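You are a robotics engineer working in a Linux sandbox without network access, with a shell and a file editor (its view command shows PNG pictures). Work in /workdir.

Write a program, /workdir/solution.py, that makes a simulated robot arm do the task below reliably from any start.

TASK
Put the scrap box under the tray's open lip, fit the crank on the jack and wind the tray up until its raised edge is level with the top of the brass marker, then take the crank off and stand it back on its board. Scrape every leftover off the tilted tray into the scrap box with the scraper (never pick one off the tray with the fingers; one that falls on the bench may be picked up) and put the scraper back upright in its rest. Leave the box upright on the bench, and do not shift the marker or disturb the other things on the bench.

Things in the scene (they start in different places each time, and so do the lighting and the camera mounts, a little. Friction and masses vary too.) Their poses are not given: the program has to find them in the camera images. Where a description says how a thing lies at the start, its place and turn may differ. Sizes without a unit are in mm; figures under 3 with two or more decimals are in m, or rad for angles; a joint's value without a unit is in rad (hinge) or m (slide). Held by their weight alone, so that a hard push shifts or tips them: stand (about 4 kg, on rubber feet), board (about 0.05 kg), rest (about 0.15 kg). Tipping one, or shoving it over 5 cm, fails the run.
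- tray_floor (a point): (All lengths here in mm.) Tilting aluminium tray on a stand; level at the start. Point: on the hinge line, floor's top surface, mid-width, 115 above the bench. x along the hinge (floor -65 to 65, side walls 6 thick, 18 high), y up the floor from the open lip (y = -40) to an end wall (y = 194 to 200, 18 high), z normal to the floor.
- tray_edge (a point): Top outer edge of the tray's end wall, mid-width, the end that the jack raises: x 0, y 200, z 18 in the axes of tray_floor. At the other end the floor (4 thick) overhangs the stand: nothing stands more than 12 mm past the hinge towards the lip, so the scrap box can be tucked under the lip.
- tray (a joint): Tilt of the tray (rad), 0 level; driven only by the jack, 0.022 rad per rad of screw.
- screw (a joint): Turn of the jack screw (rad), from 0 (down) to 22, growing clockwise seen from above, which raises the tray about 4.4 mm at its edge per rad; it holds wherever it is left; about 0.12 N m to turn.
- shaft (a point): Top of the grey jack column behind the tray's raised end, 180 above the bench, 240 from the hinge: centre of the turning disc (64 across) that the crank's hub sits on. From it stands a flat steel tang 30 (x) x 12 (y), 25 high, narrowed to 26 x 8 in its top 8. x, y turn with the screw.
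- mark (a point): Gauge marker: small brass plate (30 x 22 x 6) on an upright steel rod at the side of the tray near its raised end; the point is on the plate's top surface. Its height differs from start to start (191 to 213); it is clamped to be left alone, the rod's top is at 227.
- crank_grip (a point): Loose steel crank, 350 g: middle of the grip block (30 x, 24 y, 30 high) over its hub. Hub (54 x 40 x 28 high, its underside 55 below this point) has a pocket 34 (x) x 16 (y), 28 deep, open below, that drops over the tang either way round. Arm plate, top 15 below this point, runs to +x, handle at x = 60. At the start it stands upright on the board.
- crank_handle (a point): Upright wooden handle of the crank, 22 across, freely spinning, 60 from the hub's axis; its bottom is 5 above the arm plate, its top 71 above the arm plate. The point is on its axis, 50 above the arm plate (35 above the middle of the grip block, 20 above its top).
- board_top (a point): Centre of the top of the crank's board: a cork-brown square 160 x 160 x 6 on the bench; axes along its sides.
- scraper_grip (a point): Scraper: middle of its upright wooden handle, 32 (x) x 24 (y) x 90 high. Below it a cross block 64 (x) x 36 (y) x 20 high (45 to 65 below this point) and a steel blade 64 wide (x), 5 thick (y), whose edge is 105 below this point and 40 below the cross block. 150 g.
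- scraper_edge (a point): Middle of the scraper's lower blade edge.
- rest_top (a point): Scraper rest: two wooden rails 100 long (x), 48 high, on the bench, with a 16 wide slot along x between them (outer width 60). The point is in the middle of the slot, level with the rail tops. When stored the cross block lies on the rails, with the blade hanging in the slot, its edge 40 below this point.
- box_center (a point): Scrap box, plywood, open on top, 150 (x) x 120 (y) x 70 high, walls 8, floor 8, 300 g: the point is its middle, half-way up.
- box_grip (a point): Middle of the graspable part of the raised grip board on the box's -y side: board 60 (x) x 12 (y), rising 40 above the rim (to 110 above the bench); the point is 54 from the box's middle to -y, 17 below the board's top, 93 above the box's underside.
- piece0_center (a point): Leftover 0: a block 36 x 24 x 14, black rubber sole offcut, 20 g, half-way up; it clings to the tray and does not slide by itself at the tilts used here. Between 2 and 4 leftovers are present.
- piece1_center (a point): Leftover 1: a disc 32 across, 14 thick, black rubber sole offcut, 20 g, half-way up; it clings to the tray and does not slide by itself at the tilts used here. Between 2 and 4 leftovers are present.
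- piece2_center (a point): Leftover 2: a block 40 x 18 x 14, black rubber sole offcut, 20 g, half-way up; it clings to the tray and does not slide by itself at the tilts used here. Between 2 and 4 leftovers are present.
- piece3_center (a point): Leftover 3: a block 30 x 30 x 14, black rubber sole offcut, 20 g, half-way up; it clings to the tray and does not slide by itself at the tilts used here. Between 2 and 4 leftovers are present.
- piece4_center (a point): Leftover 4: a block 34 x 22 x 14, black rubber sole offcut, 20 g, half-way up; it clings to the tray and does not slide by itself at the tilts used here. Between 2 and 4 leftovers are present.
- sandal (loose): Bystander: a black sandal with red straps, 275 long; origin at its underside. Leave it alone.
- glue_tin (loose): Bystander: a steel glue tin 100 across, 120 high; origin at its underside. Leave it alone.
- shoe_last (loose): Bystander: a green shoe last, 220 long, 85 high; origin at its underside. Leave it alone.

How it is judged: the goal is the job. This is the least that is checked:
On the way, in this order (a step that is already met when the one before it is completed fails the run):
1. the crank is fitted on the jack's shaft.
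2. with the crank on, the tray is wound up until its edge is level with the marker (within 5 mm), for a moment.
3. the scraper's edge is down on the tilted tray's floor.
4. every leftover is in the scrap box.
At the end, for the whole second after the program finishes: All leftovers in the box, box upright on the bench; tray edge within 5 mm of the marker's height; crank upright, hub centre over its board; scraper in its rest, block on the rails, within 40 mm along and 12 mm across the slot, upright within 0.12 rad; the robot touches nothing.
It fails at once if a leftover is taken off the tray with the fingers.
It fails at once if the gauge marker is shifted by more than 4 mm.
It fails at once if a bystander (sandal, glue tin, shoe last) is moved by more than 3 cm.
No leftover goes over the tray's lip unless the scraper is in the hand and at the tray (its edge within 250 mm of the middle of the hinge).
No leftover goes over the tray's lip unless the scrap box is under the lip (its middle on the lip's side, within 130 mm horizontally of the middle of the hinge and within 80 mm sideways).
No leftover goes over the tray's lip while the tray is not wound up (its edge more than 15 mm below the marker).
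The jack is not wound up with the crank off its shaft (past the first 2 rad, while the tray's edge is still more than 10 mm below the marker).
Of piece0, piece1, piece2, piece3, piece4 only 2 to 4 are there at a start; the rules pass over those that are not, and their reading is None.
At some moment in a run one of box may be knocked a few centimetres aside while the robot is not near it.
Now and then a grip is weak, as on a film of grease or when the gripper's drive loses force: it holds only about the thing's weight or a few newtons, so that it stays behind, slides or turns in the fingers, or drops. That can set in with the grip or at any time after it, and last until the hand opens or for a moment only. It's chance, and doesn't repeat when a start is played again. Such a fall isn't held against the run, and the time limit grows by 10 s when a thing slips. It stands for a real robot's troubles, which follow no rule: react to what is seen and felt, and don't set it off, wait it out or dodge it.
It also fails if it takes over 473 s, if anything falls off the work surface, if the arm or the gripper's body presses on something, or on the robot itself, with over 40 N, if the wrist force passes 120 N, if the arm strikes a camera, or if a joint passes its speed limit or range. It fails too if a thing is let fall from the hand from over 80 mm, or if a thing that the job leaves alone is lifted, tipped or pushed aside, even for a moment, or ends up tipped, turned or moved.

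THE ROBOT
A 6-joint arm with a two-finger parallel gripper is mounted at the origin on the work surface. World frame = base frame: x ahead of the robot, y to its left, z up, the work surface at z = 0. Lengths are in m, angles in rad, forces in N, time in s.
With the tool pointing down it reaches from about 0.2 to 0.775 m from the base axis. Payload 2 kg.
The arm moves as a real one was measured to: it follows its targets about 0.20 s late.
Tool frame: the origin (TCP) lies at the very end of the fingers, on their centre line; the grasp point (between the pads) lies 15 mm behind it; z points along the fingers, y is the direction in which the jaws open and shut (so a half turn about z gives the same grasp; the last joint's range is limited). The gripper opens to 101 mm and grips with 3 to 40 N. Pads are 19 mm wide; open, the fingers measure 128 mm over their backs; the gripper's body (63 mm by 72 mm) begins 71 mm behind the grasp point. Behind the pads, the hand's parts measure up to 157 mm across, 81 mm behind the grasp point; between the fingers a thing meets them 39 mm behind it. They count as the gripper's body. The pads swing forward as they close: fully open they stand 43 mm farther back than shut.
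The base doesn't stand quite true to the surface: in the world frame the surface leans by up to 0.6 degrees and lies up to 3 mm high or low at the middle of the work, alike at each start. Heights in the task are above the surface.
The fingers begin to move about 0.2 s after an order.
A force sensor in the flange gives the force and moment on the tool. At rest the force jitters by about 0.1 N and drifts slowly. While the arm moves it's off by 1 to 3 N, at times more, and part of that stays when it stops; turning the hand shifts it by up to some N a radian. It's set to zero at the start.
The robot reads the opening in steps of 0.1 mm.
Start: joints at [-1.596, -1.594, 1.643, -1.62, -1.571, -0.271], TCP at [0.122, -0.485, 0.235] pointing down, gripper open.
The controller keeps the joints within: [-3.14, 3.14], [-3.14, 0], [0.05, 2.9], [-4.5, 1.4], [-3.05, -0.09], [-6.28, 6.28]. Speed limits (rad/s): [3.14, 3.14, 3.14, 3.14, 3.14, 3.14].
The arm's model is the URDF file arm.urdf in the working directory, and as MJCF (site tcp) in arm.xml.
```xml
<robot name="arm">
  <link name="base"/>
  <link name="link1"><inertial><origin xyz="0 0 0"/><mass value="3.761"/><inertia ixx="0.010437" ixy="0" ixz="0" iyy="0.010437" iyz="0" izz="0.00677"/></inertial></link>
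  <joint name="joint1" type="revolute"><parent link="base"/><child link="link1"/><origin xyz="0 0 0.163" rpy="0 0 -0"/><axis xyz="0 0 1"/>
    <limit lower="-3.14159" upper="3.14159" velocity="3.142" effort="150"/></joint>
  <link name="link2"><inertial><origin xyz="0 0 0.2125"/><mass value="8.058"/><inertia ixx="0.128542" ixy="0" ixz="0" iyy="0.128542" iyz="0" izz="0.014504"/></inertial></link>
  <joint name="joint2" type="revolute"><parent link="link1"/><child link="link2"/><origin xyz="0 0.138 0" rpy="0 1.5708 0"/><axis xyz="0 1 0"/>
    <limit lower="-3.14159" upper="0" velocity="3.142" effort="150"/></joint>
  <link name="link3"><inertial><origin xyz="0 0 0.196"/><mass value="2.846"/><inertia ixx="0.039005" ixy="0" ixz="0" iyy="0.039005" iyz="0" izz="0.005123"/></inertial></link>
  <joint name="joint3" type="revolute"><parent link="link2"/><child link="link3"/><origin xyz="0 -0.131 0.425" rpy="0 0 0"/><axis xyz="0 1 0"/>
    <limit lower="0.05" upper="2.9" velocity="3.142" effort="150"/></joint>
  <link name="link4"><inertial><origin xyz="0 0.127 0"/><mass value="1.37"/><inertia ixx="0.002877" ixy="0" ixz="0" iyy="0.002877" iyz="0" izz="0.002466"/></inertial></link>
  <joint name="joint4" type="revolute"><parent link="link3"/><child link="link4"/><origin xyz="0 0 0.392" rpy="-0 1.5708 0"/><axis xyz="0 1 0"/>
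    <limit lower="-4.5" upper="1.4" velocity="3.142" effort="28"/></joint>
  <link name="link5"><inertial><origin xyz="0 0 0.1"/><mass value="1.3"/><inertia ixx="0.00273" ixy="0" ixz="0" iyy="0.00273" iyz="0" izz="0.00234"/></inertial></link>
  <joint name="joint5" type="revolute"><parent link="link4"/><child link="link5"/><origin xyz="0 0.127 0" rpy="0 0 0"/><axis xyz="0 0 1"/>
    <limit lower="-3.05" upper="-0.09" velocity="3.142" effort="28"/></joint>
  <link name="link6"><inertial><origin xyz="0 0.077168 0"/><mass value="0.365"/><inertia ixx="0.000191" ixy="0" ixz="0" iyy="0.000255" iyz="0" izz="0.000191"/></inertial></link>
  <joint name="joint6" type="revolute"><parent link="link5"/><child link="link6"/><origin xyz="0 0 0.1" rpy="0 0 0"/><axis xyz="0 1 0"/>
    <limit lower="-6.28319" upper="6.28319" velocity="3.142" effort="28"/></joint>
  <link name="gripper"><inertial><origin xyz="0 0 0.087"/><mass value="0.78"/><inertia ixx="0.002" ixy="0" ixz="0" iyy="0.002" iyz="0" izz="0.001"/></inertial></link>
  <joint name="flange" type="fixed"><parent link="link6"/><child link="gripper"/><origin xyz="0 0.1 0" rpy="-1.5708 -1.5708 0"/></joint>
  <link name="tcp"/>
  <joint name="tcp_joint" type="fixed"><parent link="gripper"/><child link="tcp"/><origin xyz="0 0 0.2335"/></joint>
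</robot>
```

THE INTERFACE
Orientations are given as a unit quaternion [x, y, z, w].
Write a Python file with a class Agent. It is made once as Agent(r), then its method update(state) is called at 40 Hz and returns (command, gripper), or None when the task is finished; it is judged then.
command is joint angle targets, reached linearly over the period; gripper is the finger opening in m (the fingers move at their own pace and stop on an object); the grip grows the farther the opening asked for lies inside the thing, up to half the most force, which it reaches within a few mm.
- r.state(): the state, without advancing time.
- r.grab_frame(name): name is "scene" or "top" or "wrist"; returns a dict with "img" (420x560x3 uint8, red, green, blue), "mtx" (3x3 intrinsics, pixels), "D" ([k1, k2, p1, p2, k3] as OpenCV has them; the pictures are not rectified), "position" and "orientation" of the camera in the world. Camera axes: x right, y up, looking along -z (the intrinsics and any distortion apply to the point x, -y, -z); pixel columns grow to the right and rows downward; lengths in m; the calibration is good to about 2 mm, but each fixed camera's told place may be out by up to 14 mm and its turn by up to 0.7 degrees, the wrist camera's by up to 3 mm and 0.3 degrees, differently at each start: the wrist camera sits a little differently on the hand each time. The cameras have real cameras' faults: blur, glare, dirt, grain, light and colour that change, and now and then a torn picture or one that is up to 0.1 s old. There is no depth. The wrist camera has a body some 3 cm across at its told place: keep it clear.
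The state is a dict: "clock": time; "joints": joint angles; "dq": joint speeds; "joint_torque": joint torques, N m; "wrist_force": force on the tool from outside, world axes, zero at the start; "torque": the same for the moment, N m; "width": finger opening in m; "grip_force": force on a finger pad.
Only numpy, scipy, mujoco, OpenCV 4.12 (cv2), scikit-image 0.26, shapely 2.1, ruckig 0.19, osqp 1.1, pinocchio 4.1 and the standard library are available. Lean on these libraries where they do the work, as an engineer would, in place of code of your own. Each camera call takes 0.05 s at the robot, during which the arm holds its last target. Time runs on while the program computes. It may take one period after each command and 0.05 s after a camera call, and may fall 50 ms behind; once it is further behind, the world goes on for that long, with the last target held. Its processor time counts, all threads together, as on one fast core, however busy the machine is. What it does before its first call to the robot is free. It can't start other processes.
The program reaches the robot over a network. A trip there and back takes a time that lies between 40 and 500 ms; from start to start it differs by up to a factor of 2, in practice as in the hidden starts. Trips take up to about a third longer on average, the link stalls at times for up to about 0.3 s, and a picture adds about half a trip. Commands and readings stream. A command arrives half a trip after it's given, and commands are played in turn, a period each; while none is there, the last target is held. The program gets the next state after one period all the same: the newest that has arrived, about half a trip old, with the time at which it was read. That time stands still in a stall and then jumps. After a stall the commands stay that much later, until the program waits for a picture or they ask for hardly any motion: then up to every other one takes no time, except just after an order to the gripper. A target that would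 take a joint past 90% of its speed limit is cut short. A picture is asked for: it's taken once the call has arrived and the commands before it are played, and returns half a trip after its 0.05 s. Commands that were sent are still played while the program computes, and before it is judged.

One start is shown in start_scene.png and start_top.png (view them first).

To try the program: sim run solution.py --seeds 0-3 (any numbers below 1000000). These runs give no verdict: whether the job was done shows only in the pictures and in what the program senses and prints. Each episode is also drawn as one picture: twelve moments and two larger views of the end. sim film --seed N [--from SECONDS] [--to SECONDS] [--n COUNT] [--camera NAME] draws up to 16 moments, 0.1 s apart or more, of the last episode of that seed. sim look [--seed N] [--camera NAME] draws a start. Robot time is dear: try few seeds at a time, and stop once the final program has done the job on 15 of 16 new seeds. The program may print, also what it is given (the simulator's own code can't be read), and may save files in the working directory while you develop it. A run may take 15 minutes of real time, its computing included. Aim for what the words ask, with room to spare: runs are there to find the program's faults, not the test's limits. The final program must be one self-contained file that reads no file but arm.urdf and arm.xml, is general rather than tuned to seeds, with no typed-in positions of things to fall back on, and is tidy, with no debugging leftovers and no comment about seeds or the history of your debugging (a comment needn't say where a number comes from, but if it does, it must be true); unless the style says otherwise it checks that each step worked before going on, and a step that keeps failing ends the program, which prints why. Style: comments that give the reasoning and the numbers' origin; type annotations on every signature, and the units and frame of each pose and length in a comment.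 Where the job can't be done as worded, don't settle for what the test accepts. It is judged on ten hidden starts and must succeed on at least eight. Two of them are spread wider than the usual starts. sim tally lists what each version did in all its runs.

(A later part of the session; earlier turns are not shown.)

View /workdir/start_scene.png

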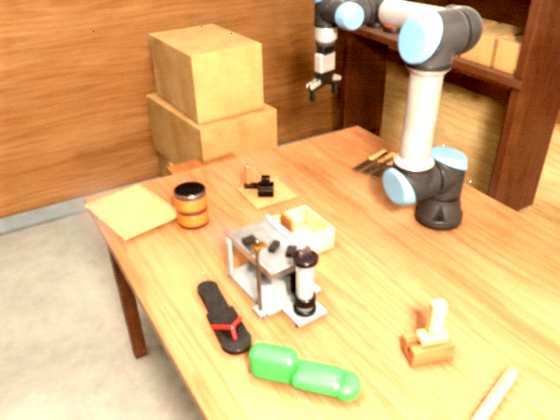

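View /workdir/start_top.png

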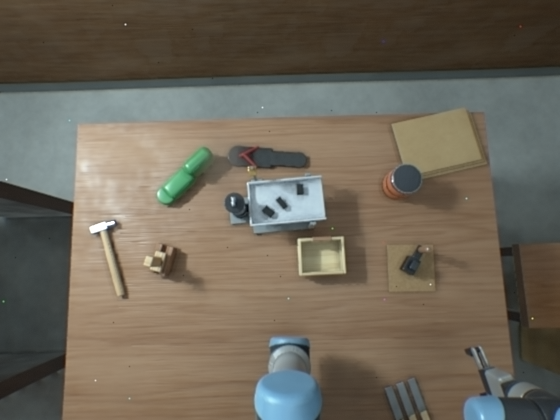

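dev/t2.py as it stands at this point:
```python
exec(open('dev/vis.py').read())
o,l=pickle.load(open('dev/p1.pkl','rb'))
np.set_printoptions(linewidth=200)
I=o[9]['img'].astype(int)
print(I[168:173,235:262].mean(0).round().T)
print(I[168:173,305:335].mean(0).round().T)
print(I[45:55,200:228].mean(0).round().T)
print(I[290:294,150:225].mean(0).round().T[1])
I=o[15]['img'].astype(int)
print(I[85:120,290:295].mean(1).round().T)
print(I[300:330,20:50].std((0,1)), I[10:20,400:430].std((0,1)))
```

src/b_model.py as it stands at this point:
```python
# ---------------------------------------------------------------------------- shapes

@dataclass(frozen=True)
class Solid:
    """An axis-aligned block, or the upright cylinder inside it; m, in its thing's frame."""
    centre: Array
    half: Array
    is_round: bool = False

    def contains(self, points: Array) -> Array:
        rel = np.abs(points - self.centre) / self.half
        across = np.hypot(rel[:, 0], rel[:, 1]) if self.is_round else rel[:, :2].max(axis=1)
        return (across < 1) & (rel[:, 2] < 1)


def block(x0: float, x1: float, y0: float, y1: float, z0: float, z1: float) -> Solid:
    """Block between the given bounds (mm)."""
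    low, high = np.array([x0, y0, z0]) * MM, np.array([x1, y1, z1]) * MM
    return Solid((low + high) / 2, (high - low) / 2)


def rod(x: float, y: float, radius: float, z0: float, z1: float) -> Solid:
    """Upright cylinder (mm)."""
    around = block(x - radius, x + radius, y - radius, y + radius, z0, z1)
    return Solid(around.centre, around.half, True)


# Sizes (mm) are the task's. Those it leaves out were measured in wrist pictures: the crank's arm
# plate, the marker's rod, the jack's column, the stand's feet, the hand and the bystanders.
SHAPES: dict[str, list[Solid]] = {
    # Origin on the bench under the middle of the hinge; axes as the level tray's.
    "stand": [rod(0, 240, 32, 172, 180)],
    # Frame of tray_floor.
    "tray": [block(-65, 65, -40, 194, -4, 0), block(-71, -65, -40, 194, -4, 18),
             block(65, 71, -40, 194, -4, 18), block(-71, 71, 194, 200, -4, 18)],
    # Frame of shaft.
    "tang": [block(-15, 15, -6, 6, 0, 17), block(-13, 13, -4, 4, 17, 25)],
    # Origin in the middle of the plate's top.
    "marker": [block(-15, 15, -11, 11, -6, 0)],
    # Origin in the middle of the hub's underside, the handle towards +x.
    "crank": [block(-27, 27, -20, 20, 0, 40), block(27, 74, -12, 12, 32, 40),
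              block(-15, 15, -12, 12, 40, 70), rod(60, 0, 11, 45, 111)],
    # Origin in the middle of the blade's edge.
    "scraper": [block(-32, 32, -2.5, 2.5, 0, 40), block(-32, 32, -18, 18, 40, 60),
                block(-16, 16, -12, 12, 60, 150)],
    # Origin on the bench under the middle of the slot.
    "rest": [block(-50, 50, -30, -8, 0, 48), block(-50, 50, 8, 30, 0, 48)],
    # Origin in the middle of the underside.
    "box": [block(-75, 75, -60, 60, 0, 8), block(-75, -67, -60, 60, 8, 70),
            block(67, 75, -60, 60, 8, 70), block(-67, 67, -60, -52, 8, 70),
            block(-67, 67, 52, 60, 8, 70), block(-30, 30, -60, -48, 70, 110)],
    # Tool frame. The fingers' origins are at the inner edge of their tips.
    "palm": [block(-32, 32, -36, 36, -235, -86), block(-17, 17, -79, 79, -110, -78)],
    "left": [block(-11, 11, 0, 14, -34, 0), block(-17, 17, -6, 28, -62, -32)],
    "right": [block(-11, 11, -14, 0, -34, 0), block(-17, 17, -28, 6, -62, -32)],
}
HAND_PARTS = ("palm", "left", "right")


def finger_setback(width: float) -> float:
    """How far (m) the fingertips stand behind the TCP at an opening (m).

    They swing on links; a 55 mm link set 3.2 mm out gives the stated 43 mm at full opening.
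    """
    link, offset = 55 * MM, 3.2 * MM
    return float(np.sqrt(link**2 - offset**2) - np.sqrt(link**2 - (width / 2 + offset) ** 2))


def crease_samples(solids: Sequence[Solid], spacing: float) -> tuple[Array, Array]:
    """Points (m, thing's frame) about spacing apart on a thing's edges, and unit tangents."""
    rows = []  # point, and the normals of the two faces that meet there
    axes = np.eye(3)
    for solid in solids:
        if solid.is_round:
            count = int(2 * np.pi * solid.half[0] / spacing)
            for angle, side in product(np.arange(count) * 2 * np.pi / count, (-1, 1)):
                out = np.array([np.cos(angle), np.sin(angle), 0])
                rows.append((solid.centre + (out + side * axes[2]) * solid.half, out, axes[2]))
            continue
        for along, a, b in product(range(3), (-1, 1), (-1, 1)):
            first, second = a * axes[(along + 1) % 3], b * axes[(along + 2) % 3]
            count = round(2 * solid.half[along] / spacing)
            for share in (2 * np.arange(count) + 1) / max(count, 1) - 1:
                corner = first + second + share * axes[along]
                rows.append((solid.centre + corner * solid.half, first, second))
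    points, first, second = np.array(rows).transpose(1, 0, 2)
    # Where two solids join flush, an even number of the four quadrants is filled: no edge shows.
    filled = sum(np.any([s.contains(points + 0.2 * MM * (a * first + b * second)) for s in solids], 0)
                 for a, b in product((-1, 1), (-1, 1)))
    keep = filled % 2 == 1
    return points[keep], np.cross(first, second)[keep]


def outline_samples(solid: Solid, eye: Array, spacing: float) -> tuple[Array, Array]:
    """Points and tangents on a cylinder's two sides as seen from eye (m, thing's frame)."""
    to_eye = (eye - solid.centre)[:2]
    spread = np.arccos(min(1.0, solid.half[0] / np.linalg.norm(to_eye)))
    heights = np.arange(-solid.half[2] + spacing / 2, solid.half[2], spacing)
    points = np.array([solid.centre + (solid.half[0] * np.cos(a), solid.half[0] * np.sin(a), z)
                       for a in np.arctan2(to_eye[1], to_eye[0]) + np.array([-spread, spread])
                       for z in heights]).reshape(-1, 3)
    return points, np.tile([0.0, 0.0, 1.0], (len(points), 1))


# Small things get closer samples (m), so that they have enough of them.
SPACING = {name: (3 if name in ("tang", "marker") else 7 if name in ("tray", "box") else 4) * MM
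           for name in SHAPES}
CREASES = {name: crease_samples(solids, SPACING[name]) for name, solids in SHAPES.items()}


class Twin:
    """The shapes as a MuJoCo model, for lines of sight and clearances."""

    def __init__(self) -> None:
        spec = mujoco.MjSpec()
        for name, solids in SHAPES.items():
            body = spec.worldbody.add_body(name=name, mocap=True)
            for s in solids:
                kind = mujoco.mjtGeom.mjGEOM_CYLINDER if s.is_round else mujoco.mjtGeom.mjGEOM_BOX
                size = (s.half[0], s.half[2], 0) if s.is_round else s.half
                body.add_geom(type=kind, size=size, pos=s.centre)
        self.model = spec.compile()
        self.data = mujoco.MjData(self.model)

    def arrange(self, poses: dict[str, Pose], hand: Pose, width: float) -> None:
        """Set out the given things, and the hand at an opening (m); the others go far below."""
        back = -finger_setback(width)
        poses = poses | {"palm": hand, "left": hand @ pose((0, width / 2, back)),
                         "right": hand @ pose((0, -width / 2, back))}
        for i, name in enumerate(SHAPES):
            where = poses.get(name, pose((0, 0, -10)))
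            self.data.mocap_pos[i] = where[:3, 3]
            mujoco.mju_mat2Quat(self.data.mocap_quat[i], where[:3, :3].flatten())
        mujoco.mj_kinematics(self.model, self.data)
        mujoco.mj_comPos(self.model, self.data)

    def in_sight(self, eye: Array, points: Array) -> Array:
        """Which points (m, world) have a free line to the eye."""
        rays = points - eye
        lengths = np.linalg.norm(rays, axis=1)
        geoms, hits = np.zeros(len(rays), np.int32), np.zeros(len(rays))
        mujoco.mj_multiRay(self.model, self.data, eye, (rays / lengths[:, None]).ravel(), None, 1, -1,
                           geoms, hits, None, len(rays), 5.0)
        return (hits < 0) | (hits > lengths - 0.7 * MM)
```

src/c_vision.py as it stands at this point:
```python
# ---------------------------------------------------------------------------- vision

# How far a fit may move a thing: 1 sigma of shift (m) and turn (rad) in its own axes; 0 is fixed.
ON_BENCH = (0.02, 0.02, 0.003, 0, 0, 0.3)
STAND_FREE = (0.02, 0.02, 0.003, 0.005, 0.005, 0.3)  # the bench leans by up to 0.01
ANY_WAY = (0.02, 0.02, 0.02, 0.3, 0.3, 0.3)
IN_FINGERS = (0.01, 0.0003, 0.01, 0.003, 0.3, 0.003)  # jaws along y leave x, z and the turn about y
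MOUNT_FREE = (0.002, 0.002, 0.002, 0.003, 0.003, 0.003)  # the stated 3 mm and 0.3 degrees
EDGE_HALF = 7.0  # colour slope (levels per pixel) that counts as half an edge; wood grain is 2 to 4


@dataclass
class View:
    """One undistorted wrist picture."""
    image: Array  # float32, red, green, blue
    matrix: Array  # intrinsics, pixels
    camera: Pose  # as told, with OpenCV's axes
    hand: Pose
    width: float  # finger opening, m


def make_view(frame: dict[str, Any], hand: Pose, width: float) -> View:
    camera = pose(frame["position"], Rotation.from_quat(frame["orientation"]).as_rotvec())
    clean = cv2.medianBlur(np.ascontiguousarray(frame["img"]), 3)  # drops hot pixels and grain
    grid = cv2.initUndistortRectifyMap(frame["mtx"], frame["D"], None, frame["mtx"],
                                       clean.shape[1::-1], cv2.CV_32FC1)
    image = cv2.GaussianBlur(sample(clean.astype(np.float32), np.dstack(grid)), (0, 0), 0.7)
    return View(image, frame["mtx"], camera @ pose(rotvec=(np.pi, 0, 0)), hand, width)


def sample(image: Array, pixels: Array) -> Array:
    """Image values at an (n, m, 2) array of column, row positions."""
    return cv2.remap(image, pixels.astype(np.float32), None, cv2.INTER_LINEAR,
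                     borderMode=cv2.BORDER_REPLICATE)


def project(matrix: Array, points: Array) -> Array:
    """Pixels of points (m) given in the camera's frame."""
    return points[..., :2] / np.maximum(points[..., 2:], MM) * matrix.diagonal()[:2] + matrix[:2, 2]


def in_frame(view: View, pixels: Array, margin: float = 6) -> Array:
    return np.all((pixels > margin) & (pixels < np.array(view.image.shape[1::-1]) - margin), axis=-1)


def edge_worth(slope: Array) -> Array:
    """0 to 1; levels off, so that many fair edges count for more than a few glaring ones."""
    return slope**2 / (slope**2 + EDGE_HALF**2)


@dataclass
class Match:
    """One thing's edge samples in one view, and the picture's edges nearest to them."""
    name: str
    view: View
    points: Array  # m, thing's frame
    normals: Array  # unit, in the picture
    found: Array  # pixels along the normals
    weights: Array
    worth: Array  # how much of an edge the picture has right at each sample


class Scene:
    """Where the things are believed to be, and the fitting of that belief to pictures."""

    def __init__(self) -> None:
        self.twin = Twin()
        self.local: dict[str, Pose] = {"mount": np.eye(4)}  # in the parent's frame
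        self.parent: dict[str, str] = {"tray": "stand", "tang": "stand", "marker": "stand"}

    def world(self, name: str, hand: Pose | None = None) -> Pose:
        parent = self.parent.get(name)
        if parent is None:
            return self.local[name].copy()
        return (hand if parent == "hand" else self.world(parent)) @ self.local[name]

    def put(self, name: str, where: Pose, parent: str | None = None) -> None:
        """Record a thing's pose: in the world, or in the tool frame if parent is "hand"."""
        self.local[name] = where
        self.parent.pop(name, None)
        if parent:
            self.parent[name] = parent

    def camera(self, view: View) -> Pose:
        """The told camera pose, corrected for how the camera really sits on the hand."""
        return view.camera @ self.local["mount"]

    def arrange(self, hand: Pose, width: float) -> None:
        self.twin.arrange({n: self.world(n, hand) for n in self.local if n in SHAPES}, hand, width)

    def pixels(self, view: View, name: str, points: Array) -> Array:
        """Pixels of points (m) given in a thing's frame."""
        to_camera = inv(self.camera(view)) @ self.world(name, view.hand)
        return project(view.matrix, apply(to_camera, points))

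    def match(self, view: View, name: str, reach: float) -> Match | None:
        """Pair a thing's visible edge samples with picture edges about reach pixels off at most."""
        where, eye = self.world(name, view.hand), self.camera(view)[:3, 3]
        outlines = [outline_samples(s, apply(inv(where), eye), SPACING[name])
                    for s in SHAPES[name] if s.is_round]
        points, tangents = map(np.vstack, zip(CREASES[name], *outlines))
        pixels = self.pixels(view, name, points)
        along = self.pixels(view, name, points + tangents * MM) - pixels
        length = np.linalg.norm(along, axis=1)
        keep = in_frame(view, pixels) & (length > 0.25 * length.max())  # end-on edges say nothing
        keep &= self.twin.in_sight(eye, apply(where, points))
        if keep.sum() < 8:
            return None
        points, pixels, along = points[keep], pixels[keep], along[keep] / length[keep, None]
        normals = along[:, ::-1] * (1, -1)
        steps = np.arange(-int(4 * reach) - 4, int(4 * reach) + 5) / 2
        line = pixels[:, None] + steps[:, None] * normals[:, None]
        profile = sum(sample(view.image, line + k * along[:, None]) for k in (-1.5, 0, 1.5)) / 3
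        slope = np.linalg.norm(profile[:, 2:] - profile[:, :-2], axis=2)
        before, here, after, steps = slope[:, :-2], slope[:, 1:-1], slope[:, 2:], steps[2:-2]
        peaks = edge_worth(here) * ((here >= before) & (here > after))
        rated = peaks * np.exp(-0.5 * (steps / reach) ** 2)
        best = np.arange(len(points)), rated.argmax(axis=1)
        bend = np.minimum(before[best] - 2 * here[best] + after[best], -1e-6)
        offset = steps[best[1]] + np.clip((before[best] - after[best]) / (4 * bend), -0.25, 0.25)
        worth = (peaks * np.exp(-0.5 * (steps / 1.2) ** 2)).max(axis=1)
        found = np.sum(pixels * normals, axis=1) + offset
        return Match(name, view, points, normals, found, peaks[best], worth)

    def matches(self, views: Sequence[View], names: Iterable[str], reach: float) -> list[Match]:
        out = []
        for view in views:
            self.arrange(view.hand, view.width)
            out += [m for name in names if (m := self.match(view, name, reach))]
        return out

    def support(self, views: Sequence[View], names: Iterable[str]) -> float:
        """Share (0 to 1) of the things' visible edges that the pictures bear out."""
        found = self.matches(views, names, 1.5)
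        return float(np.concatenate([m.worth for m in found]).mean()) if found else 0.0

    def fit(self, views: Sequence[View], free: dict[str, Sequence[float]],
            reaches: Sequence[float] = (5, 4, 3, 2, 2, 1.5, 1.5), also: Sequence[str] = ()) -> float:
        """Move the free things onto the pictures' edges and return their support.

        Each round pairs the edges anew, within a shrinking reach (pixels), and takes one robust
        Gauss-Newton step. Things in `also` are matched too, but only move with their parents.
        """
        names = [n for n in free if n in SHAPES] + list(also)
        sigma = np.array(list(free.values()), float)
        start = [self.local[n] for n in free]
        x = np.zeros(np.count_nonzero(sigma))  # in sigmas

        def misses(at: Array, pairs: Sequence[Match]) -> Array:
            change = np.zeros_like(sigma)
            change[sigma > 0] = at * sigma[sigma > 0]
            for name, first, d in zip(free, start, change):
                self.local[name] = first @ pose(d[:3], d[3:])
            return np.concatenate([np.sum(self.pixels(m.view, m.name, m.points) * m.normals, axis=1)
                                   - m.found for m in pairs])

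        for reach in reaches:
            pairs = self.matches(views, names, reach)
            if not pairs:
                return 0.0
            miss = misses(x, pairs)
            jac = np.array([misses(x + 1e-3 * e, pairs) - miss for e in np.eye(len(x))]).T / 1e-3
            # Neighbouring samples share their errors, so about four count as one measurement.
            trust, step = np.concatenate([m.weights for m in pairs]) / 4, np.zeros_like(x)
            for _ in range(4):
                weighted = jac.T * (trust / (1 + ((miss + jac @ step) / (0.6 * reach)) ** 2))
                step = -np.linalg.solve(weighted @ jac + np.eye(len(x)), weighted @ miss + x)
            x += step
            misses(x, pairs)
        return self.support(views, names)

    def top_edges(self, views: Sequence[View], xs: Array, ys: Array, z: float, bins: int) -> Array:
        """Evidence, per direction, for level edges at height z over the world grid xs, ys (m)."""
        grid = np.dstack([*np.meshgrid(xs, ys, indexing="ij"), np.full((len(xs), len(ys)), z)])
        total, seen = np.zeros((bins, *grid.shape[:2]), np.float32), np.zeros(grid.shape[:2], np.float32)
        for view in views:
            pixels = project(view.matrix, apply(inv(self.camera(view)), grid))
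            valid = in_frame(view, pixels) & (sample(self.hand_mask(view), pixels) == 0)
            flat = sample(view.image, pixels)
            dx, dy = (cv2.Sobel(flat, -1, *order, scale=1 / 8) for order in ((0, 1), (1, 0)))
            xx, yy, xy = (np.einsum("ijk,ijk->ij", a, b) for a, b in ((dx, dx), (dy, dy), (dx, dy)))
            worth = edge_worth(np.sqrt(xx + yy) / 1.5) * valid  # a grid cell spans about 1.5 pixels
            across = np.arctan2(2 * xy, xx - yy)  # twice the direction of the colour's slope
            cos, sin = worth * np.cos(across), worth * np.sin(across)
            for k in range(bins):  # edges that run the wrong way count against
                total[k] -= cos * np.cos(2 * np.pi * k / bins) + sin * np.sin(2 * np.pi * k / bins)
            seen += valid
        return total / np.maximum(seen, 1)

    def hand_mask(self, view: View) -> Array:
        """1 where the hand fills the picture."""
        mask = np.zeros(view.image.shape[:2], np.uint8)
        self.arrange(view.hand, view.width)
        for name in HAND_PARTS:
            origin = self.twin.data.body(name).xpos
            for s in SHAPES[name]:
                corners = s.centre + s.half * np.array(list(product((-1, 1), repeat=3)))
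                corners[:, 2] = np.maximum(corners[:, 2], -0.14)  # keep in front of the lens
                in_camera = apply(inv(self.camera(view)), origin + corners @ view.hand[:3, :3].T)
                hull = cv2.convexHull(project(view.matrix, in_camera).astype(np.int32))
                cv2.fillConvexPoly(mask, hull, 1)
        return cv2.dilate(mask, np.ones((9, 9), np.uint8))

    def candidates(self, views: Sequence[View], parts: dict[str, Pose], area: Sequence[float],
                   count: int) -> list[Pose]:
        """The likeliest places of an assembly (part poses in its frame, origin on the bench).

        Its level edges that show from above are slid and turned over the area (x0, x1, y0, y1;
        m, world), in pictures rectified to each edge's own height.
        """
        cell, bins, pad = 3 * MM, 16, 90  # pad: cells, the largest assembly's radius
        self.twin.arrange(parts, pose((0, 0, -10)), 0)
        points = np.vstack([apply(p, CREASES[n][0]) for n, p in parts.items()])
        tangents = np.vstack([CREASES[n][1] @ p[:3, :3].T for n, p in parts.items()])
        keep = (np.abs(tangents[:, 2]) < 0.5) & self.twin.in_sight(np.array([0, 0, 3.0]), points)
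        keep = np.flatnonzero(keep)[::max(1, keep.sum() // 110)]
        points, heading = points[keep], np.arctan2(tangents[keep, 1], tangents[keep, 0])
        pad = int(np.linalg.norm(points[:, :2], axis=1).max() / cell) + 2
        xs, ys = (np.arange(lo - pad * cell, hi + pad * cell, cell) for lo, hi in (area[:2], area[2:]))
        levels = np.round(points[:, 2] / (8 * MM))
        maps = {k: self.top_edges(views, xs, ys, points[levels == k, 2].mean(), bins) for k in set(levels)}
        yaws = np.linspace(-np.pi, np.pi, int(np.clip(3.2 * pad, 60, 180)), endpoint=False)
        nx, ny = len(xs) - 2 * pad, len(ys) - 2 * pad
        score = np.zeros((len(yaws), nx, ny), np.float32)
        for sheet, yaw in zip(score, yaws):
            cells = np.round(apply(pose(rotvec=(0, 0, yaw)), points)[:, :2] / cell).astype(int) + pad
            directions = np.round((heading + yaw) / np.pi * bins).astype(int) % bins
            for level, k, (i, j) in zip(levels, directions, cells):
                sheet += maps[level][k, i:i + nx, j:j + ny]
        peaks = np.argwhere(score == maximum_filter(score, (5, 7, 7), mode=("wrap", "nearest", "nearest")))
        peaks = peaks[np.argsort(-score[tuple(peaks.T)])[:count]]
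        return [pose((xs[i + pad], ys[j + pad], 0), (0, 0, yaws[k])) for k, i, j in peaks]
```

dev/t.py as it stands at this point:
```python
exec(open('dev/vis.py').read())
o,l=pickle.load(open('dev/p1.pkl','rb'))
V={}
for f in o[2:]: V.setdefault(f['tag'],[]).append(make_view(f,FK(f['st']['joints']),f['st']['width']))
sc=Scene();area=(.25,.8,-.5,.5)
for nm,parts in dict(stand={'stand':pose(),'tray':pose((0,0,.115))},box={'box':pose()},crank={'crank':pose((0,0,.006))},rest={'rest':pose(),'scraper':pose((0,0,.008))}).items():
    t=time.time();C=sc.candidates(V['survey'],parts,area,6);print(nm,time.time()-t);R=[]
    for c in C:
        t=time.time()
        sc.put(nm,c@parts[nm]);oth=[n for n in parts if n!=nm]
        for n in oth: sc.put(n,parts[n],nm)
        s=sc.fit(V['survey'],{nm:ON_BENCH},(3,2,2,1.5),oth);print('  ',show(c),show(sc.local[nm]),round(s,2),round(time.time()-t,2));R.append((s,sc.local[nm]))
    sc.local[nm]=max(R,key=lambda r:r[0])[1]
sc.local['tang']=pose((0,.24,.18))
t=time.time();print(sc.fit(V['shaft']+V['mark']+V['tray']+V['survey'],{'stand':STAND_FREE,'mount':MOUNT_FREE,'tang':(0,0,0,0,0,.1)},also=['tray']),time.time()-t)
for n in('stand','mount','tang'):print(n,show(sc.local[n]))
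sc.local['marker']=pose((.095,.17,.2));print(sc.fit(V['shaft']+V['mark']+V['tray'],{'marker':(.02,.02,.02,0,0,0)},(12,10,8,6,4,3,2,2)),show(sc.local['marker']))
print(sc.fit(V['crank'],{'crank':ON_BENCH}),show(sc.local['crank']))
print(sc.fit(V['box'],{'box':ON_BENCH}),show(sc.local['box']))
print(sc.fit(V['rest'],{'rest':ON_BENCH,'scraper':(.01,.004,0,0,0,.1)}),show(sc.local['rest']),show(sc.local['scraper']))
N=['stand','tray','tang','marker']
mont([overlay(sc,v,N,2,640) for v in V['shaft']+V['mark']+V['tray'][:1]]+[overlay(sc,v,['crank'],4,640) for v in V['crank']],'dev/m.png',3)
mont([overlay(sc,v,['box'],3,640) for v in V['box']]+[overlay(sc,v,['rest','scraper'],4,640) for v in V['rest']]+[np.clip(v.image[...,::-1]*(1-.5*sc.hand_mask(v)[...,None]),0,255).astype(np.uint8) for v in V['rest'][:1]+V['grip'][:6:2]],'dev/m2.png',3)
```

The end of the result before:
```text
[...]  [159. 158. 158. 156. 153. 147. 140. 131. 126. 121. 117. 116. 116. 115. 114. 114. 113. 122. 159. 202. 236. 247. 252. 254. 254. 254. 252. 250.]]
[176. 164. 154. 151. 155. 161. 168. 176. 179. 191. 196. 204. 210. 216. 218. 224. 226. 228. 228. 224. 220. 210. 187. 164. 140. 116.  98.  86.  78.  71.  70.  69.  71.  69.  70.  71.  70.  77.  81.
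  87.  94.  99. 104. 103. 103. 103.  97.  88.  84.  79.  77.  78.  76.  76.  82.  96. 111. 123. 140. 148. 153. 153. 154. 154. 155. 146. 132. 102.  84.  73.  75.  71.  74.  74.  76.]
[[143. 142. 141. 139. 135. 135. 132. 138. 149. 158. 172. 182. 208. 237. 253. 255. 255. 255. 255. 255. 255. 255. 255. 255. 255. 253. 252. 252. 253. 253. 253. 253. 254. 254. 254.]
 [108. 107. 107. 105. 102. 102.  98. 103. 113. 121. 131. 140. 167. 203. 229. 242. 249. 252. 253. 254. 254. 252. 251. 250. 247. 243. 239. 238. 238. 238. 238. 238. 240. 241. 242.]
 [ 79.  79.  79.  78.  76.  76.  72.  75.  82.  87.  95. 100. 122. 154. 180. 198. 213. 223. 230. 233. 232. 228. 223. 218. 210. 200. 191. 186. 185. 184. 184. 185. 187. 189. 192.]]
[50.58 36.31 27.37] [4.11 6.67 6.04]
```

```bash
cd /workdir; cat >> dev/t.py <<'E'
pickle.dump((sc.local,sc.parent),open('dev/sc0.pkl','wb'))
rows=[]
for tag,N in (('shaft',['stand','tray']),('tray',['stand','tray']),('crank',['crank']),('box',['box']),('rest',['rest','scraper'])):
  for m in sc.matches(V[tag],N,2.5):
    px=sc.pixels(m.view,m.name,m.points);off=m.found-np.sum(px*m.normals,1);e=px+off[:,None]*m.normals
    ab=sample(m.view.image,e[:,None]+np.array([-3,3])[:,None]*m.normals[:,None]).mean(2)
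    for o_,(a,b),w in zip(off,ab,m.weights):
        if w>.5 and abs(o_)<4: rows.append((list(SHAPES).index(m.name),o_*np.sign(a-b),abs(np.log(a/b)),max(a,b)))
R=np.array(rows)
for lo,hi in((0,.1),(.1,.2),(.2,.3),(.3,.45),(.45,.6),(.6,2)):
    print(lo,hi,[(lambda k:(int(k.sum()),round(float(np.median(R[k,1])),2) if k.any() else 0))((R[:,2]>lo)&(R[:,2]<hi)&(R[:,3]>a)&(R[:,3]<b)) for a,b in((0,170),(170,210),(210,240),(240,256))])
for i in np.unique(R[:,0]):k=R[:,0]==i;print(list(SHAPES)[int(i)],np.percentile(R[k,1],[25,50,75]))
E
python dev/t.py | tail -13
```

```text
0.43238401088010114 [ 420.8  -321.97   -0.67    0.      0.     12.66] [-2.25  0.06  8.    0.    0.   -0.04]
0 0.1 [(17, 0.78), (26, -0.53), (59, -0.63), (221, 0.48)]
0.1 0.2 [(107, -0.85), (87, -1.05), (146, 0.37), (390, 0.32)]
0.2 0.3 [(87, -0.46), (114, 0.19), (103, 0.46), (228, 0.74)]
0.3 0.45 [(61, 0.09), (188, 0.58), (104, 0.52), (164, 0.93)]
0.45 0.6 [(21, -0.16), (160, 1.3), (147, 0.89), (66, 1.06)]
0.6 2 [(4, 1.36), (57, 0.97), (53, 0.89), (56, 0.97)]
stand [0.38 1.11 1.77]
tray [-0.11  0.61  1.49]
crank [-1.01  0.26  1.48]
scraper [-0.92  0.03  0.94]
rest [-1.57 -0.41  0.54]
box [-0.83  0.38  2.24]
```

```bash
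cd /workdir; cat > dev/t2.py <<'E'
exec(open('dev/vis.py').read())
o,l=pickle.load(open('dev/p1.pkl','rb'))
V=[make_view(f,FK(f['st']['joints']),f['st']['width']) for f in o[2:]]
sc=Scene();sc.local,sc.parent=pickle.load(open('dev/sc0.pkl','rb'))
out=[]
for vi,z in ((1,.012),(6,.012),(9,.012),(13,.012),(12,.125),(0,.12)):
    xs=np.arange(-.16,.22,.001);ys=np.arange(-.28,.32,.001)
    g=np.dstack([*np.meshgrid(xs,ys[::-1]),np.full((len(ys),len(xs)),z)])
    I=np.clip(sample(V[vi].image,sc.pixels(V[vi],'stand',g)),0,255).astype(np.uint8)[...,::-1].copy();I=cv2.resize(I,None,fx=1.6,fy=1.6)
    for x in range(-150,220,50): cv2.line(I,(int((x+160)*1.6),0),(int((x+160)*1.6),2000),(255,0,0) if x else (0,0,255))
    for y in range(-250,320,50): cv2.line(I,(0,int((319-y)*1.6)),(2000,int((319-y)*1.6)),(255,0,0) if y else (0,0,255))
    out.append(I)
mont(out,'dev/m.png',3)
E
python dev/t2.py
```

View /workdir/dev/m.png

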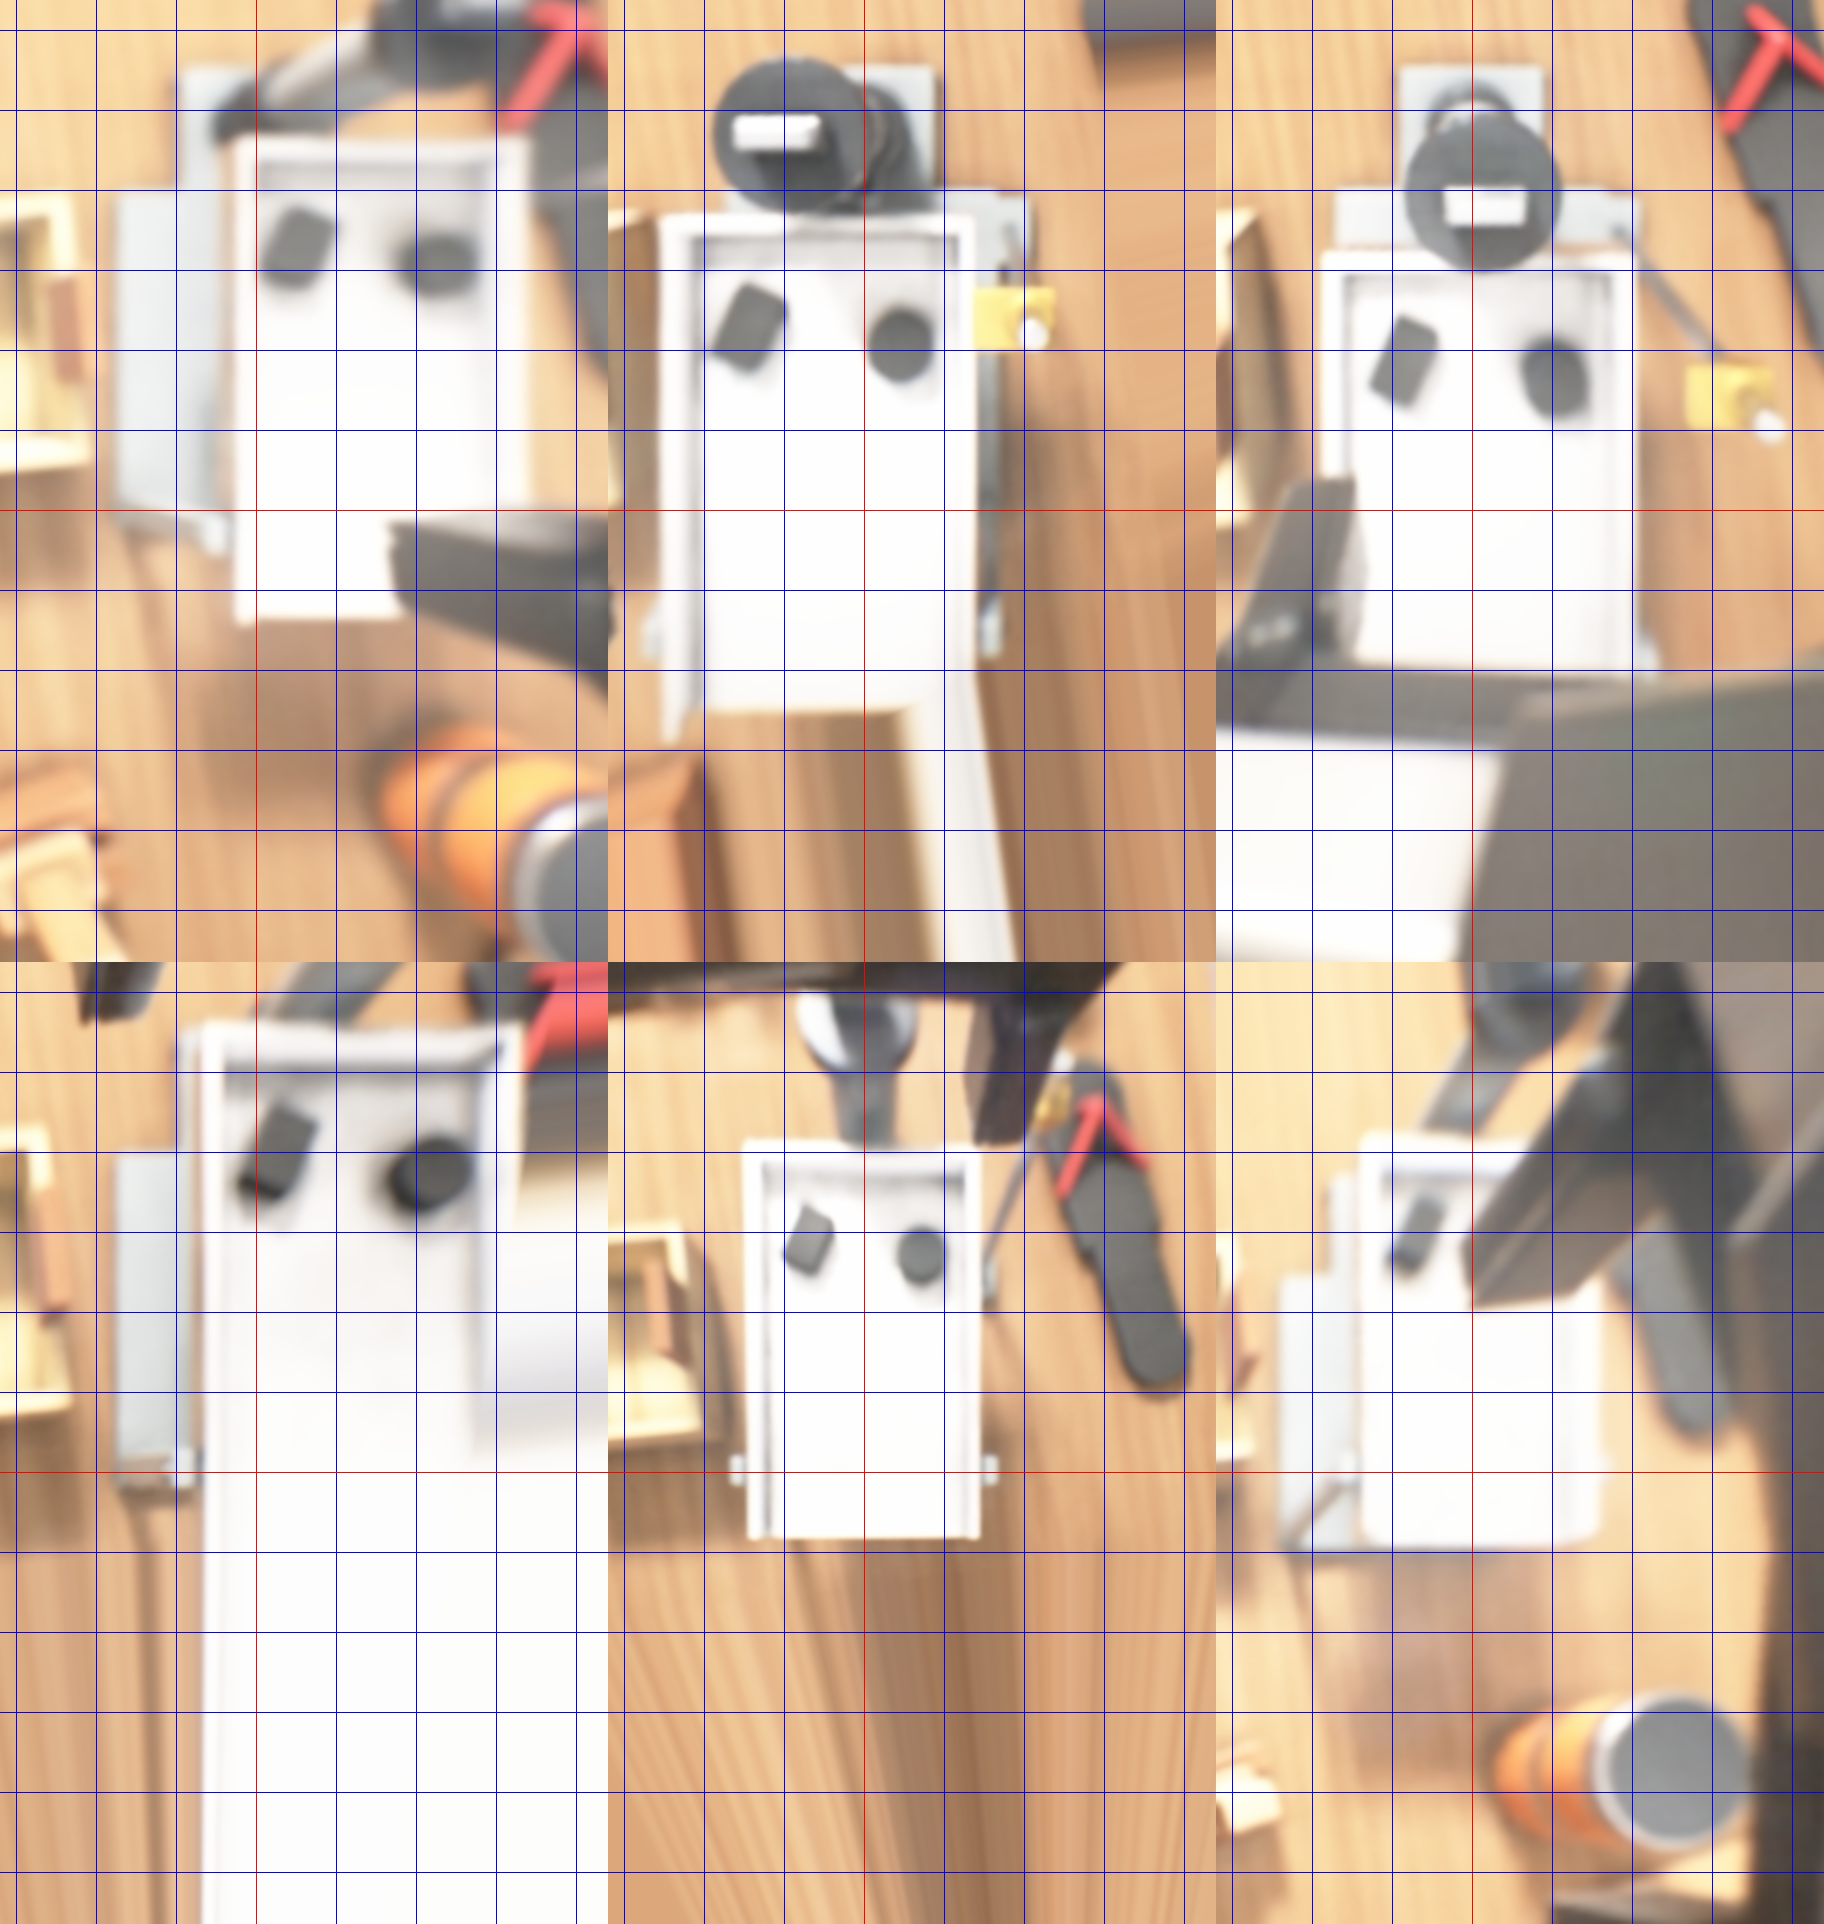

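```bash
cd /workdir; python - <<'E'
import re
p='src/b_model.py';s=open(p).read()
s=s.replace('''    # Frame of tray_floor.
''','''    "base": [block(-86, 86, -11, 202, 0, 12), block(-45, 45, 202, 277, 0, 12),
             block(-84, -74, -11, 11, 12, 127), block(74, 84, -11, 11, 12, 127),
             rod(0, 240, 22, 12, 172)],
    "marker_rod": [rod(0, 0, 4.5, 12, 227)],
    # Frame of tray_floor.
''')
s=s.replace('''block(-30, 30, -60, -48, 70, 110)],
''','''block(-30, 30, -60, -48, 70, 110)],
    "tin": [rod(0, 0, 50, 0, 120)],
    "last": [block(-115, 115, -45, 45, 0, 85)],
''')
s=s.replace('''[block(-32, 32, -36, 36, -235, -86), block(-17, 17, -79, 79, -110, -78)],''','''[block(-32, 32, -36, 36, -235, -86), block(-17, 17, -40, 40, -110, -72)],''')
s=s.replace("-6, 28, -62, -32","-3, 28, -72, -32").replace("-28, 6, -62, -32","-28, 3, -72, -32")
a=s.index('class Twin');b=s.index('    def in_sight')
s=s[:a]+'''class Twin:
    """The shapes as a MuJoCo model, for lines of sight and clearances."""

    FAR = 30 * MM  # clearances are not measured beyond this

    def __init__(self) -> None:
        spec = mujoco.MjSpec()
        for name, solids in SHAPES.items():
            body = spec.worldbody.add_body(name=name)
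            body.add_freejoint()
            for s in solids:
                kind = mujoco.mjtGeom.mjGEOM_CYLINDER if s.is_round else mujoco.mjtGeom.mjGEOM_BOX
                size = (s.half[0], s.half[2], 0) if s.is_round else s.half
                body.add_geom(type=kind, size=size, pos=s.centre)
        self.model = spec.compile()
        self.data = mujoco.MjData(self.model)
        self.places = dict(zip(SHAPES, self.data.qpos.reshape(-1, 7)))
        self.geoms = {name: np.flatnonzero(self.model.geom_bodyid == self.model.body(name).id)
                      for name in SHAPES}

    def arrange(self, poses: dict[str, Pose]) -> None:
        """Set out the given things; the others go far below the bench."""
        for place in self.places.values():
            place[2] = -10
        self.shift(poses)

    def shift(self, poses: dict[str, Pose]) -> None:
        for name, where in poses.items():
            self.places[name][:3] = where[:3, 3]
            mujoco.mju_mat2Quat(self.places[name][3:], where[:3, :3].flatten())
        mujoco.mj_kinematics(self.model, self.data)
        mujoco.mj_comPos(self.model, self.data)

    def gap(self, moving: Iterable[str], still: Iterable[str]) -> float:
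        """Least distance (m) between two groups of things, FAR at most."""
        a, b = (np.concatenate([self.geoms[n] for n in group]) for group in (moving, still))
        centres, radii = self.data.geom_xpos, self.model.geom_rbound
        bound = np.linalg.norm(centres[a, None] - centres[b], axis=2) - radii[a, None] - radii[b]
        return min([self.FAR] + [mujoco.mj_geomDistance(self.model, self.data, a[i], b[j], self.FAR, None)
                                 for i, j in np.argwhere(bound < self.FAR)])

'''+s[b:]
s=s.replace('''def crease_samples''','''def hand_parts(hand: Pose, width: float) -> dict[str, Pose]:
    """Poses of the palm and the fingers for a tool pose and an opening (m)."""
    back = -finger_setback(width)
    return {"palm": hand, "left": hand @ pose((0, width / 2, back)),
            "right": hand @ pose((0, -width / 2, back))}


def crease_samples''',1).replace('HAND_PARTS = ("palm", "left", "right")\n','')
open(p,'w').write(s)

p='src/c_vision.py';s=open(p).read()
s=s.replace('''{"tray": "stand", "tang": "stand", "marker": "stand"}''','{}')
s=s.replace('''        self.twin.arrange({n: self.world(n, hand) for n in self.local if n in SHAPES}, hand, width)''','''        things = {n: self.world(n, hand) for n in self.local if n in SHAPES}
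        self.twin.arrange(things | hand_parts(hand, width))''')
s=s.replace("self.twin.arrange(parts, pose((0, 0, -10)), 0)","self.twin.arrange(parts)")
s=s.replace('''        self.arrange(view.hand, view.width)
        for name in HAND_PARTS:
            origin = self.twin.data.body(name).xpos
''','''        for name, where in hand_parts(view.hand, view.width).items():
''').replace("apply(inv(self.camera(view)), origin + corners @ view.hand[:3, :3].T)","apply(inv(self.camera(view)) @ where, corners)")
a=s.index("        steps = np.arange(-int(4");b=s.index("        found = np.sum(pixels")
s=s[:a]+'''        steps = np.arange(-int(4 * reach) - 9, int(4 * reach) + 10) / 2
        line = pixels[:, None] + steps[:, None] * normals[:, None]
        profile = sum(sample(view.image, line + k * along[:, None]) for k in (-1.5, 0, 1.5)) / 3
        slope = np.linalg.norm(profile[:, 6:-4] - profile[:, 4:-6], axis=2)
        before, here, after = slope[:, :-2], slope[:, 1:-1], slope[:, 2:]
        peaks = edge_worth(here) * ((here >= before) & (here > after))
        offsets = steps[6:-6] + (before - after) / (4 * np.minimum(before - 2 * here + after, -1e-6))
        # Blur spills light into the dark side. Measured against the models, an edge shows 2.2
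        # pixels towards the dark per unit of log contrast, and about 1.1 pixels at most.
        light = np.log(profile.mean(axis=2) + 1)
        offsets = np.clip(offsets + np.clip(2.2 * (light[:, 12:] - light[:, :-12]), -1.1, 1.1), -30, 30)
        best = np.arange(len(points)), (peaks * np.exp(-0.5 * (offsets / reach) ** 2)).argmax(axis=1)
        worth = (peaks * np.exp(-0.5 * (offsets / 1.2) ** 2)).max(axis=1)
'''+s[b:]
s=s.replace("axis=1) + offset\n","axis=1) + offsets[best]\n").replace("cell, bins, pad = 3 * MM, 16, 90  # pad: cells, the largest assembly's radius","cell, bins = 3 * MM, 16")
open(p,'w').write(s)
E
sed -i "s/sc.local\['tang'\]=pose((0,.24,.18))/sc.put('tang',pose((0,.24,.18)),'stand')/; s/sc.local\['marker'\]=pose((.095,.17,.2))/sc.put('marker',pose((.095,.17,.2)),'stand')/" dev/t.py; python dev/t.py | tail -20
cat > dev/t2.py <<'E'
exec(open('dev/vis.py').read())
tw=Twin();rng=np.random.default_rng(0);bad=0;T=0
def sdf(P,s):
    r=np.abs(P-s.centre);d=np.c_[np.hypot(r[:,0],r[:,1])-s.half[0],r[:,2]-s.half[2]] if s.is_round else r-s.half
    return np.linalg.norm(np.maximum(d,0),axis=1)+np.minimum(d.max(1),0)
for i in range(1500):
    a,b=rng.choice(['box','tray','crank','scraper','tin','rest'],2,replace=False)
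    A=pose(rng.uniform(-.15,.15,3),(0,0,rng.uniform(-3,3)) if i%2 else (0,0,0));tw.arrange({a:A,b:pose()});t=time.time();g=tw.gap([a],[b]);T+=time.time()-t
    d=min(.03,min(sdf(apply(A,CREASES[a][0]),s).min() for s in SHAPES[b]),min(sdf(apply(inv(A),CREASES[b][0]),s).min() for s in SHAPES[a]))
    if abs(max(g,0)-max(d,0))>.004: bad+=1;print(a,b,g,d)
print(bad,T/1500)
E
python dev/t2.py | tail
```

```text
0.5101296996542449 0.644134521484375
stand [ 593.59 -141.1     2.28   -0.58    0.29   -8.4 ]
mount [-1.28 -1.2  -1.03  0.08  0.13  0.47]
tang [  0.   240.   180.     0.     0.    -0.06]
0.4736274635318446 [ 86.73 174.9  207.88   0.     0.     0.  ]
0.41311935640158703 [491.66 351.63   7.36   0.     0.    15.33]
0.3666308039865881 [420.55  -8.11   3.21   0.     0.    87.19]
0.4389059688058978 [ 420.8  -321.76   -0.1    -0.     -0.   -167.43] [ 2.68 -0.16  8.    0.    0.   -0.06]
0 0.1 [(16, 0.51), (26, -0.91), (60, -0.41), (210, 0.53)]
0.1 0.2 [(110, -0.8), (75, -0.83), (136, 0.35), (398, 0.22)]
0.2 0.3 [(89, -0.79), (116, -0.26), (88, 0.41), (278, 0.53)]
0.3 0.45 [(57, -0.07), (204, 0.1), (103, -0.03), (228, 0.41)]
0.45 0.6 [(16, -1.46), (135, 0.4), (91, 0.12), (134, 0.14)]
0.6 2 [(1, 1.15), (28, -0.04), (35, -0.31), (35, 0.19)]
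stand [-0.31  0.23  0.81]
tray [-0.52  0.29  0.95]
crank [-1.24  0.13  1.06]
scraper [-1.34 -0.39  0.43]
rest [-2.2  -0.71 -0.08]
box [-0.94  0.59  1.39]
crank tray -0.018363877603918832 0.012390271404408362
box crank 0.0 0.00942365657781077
tray box 0.0 0.0050742511928560385
box tray 0.0 0.029029457401202052
tray scraper 0.0 0.02949421974146325
tray box 0.0 0.0243199987158226
scraper rest 0.0 0.00901856497371728
box rest 0.0 0.021887349984800793
tray rest 0.0 0.019656863773924102
31 9.926017125447591e-05
```

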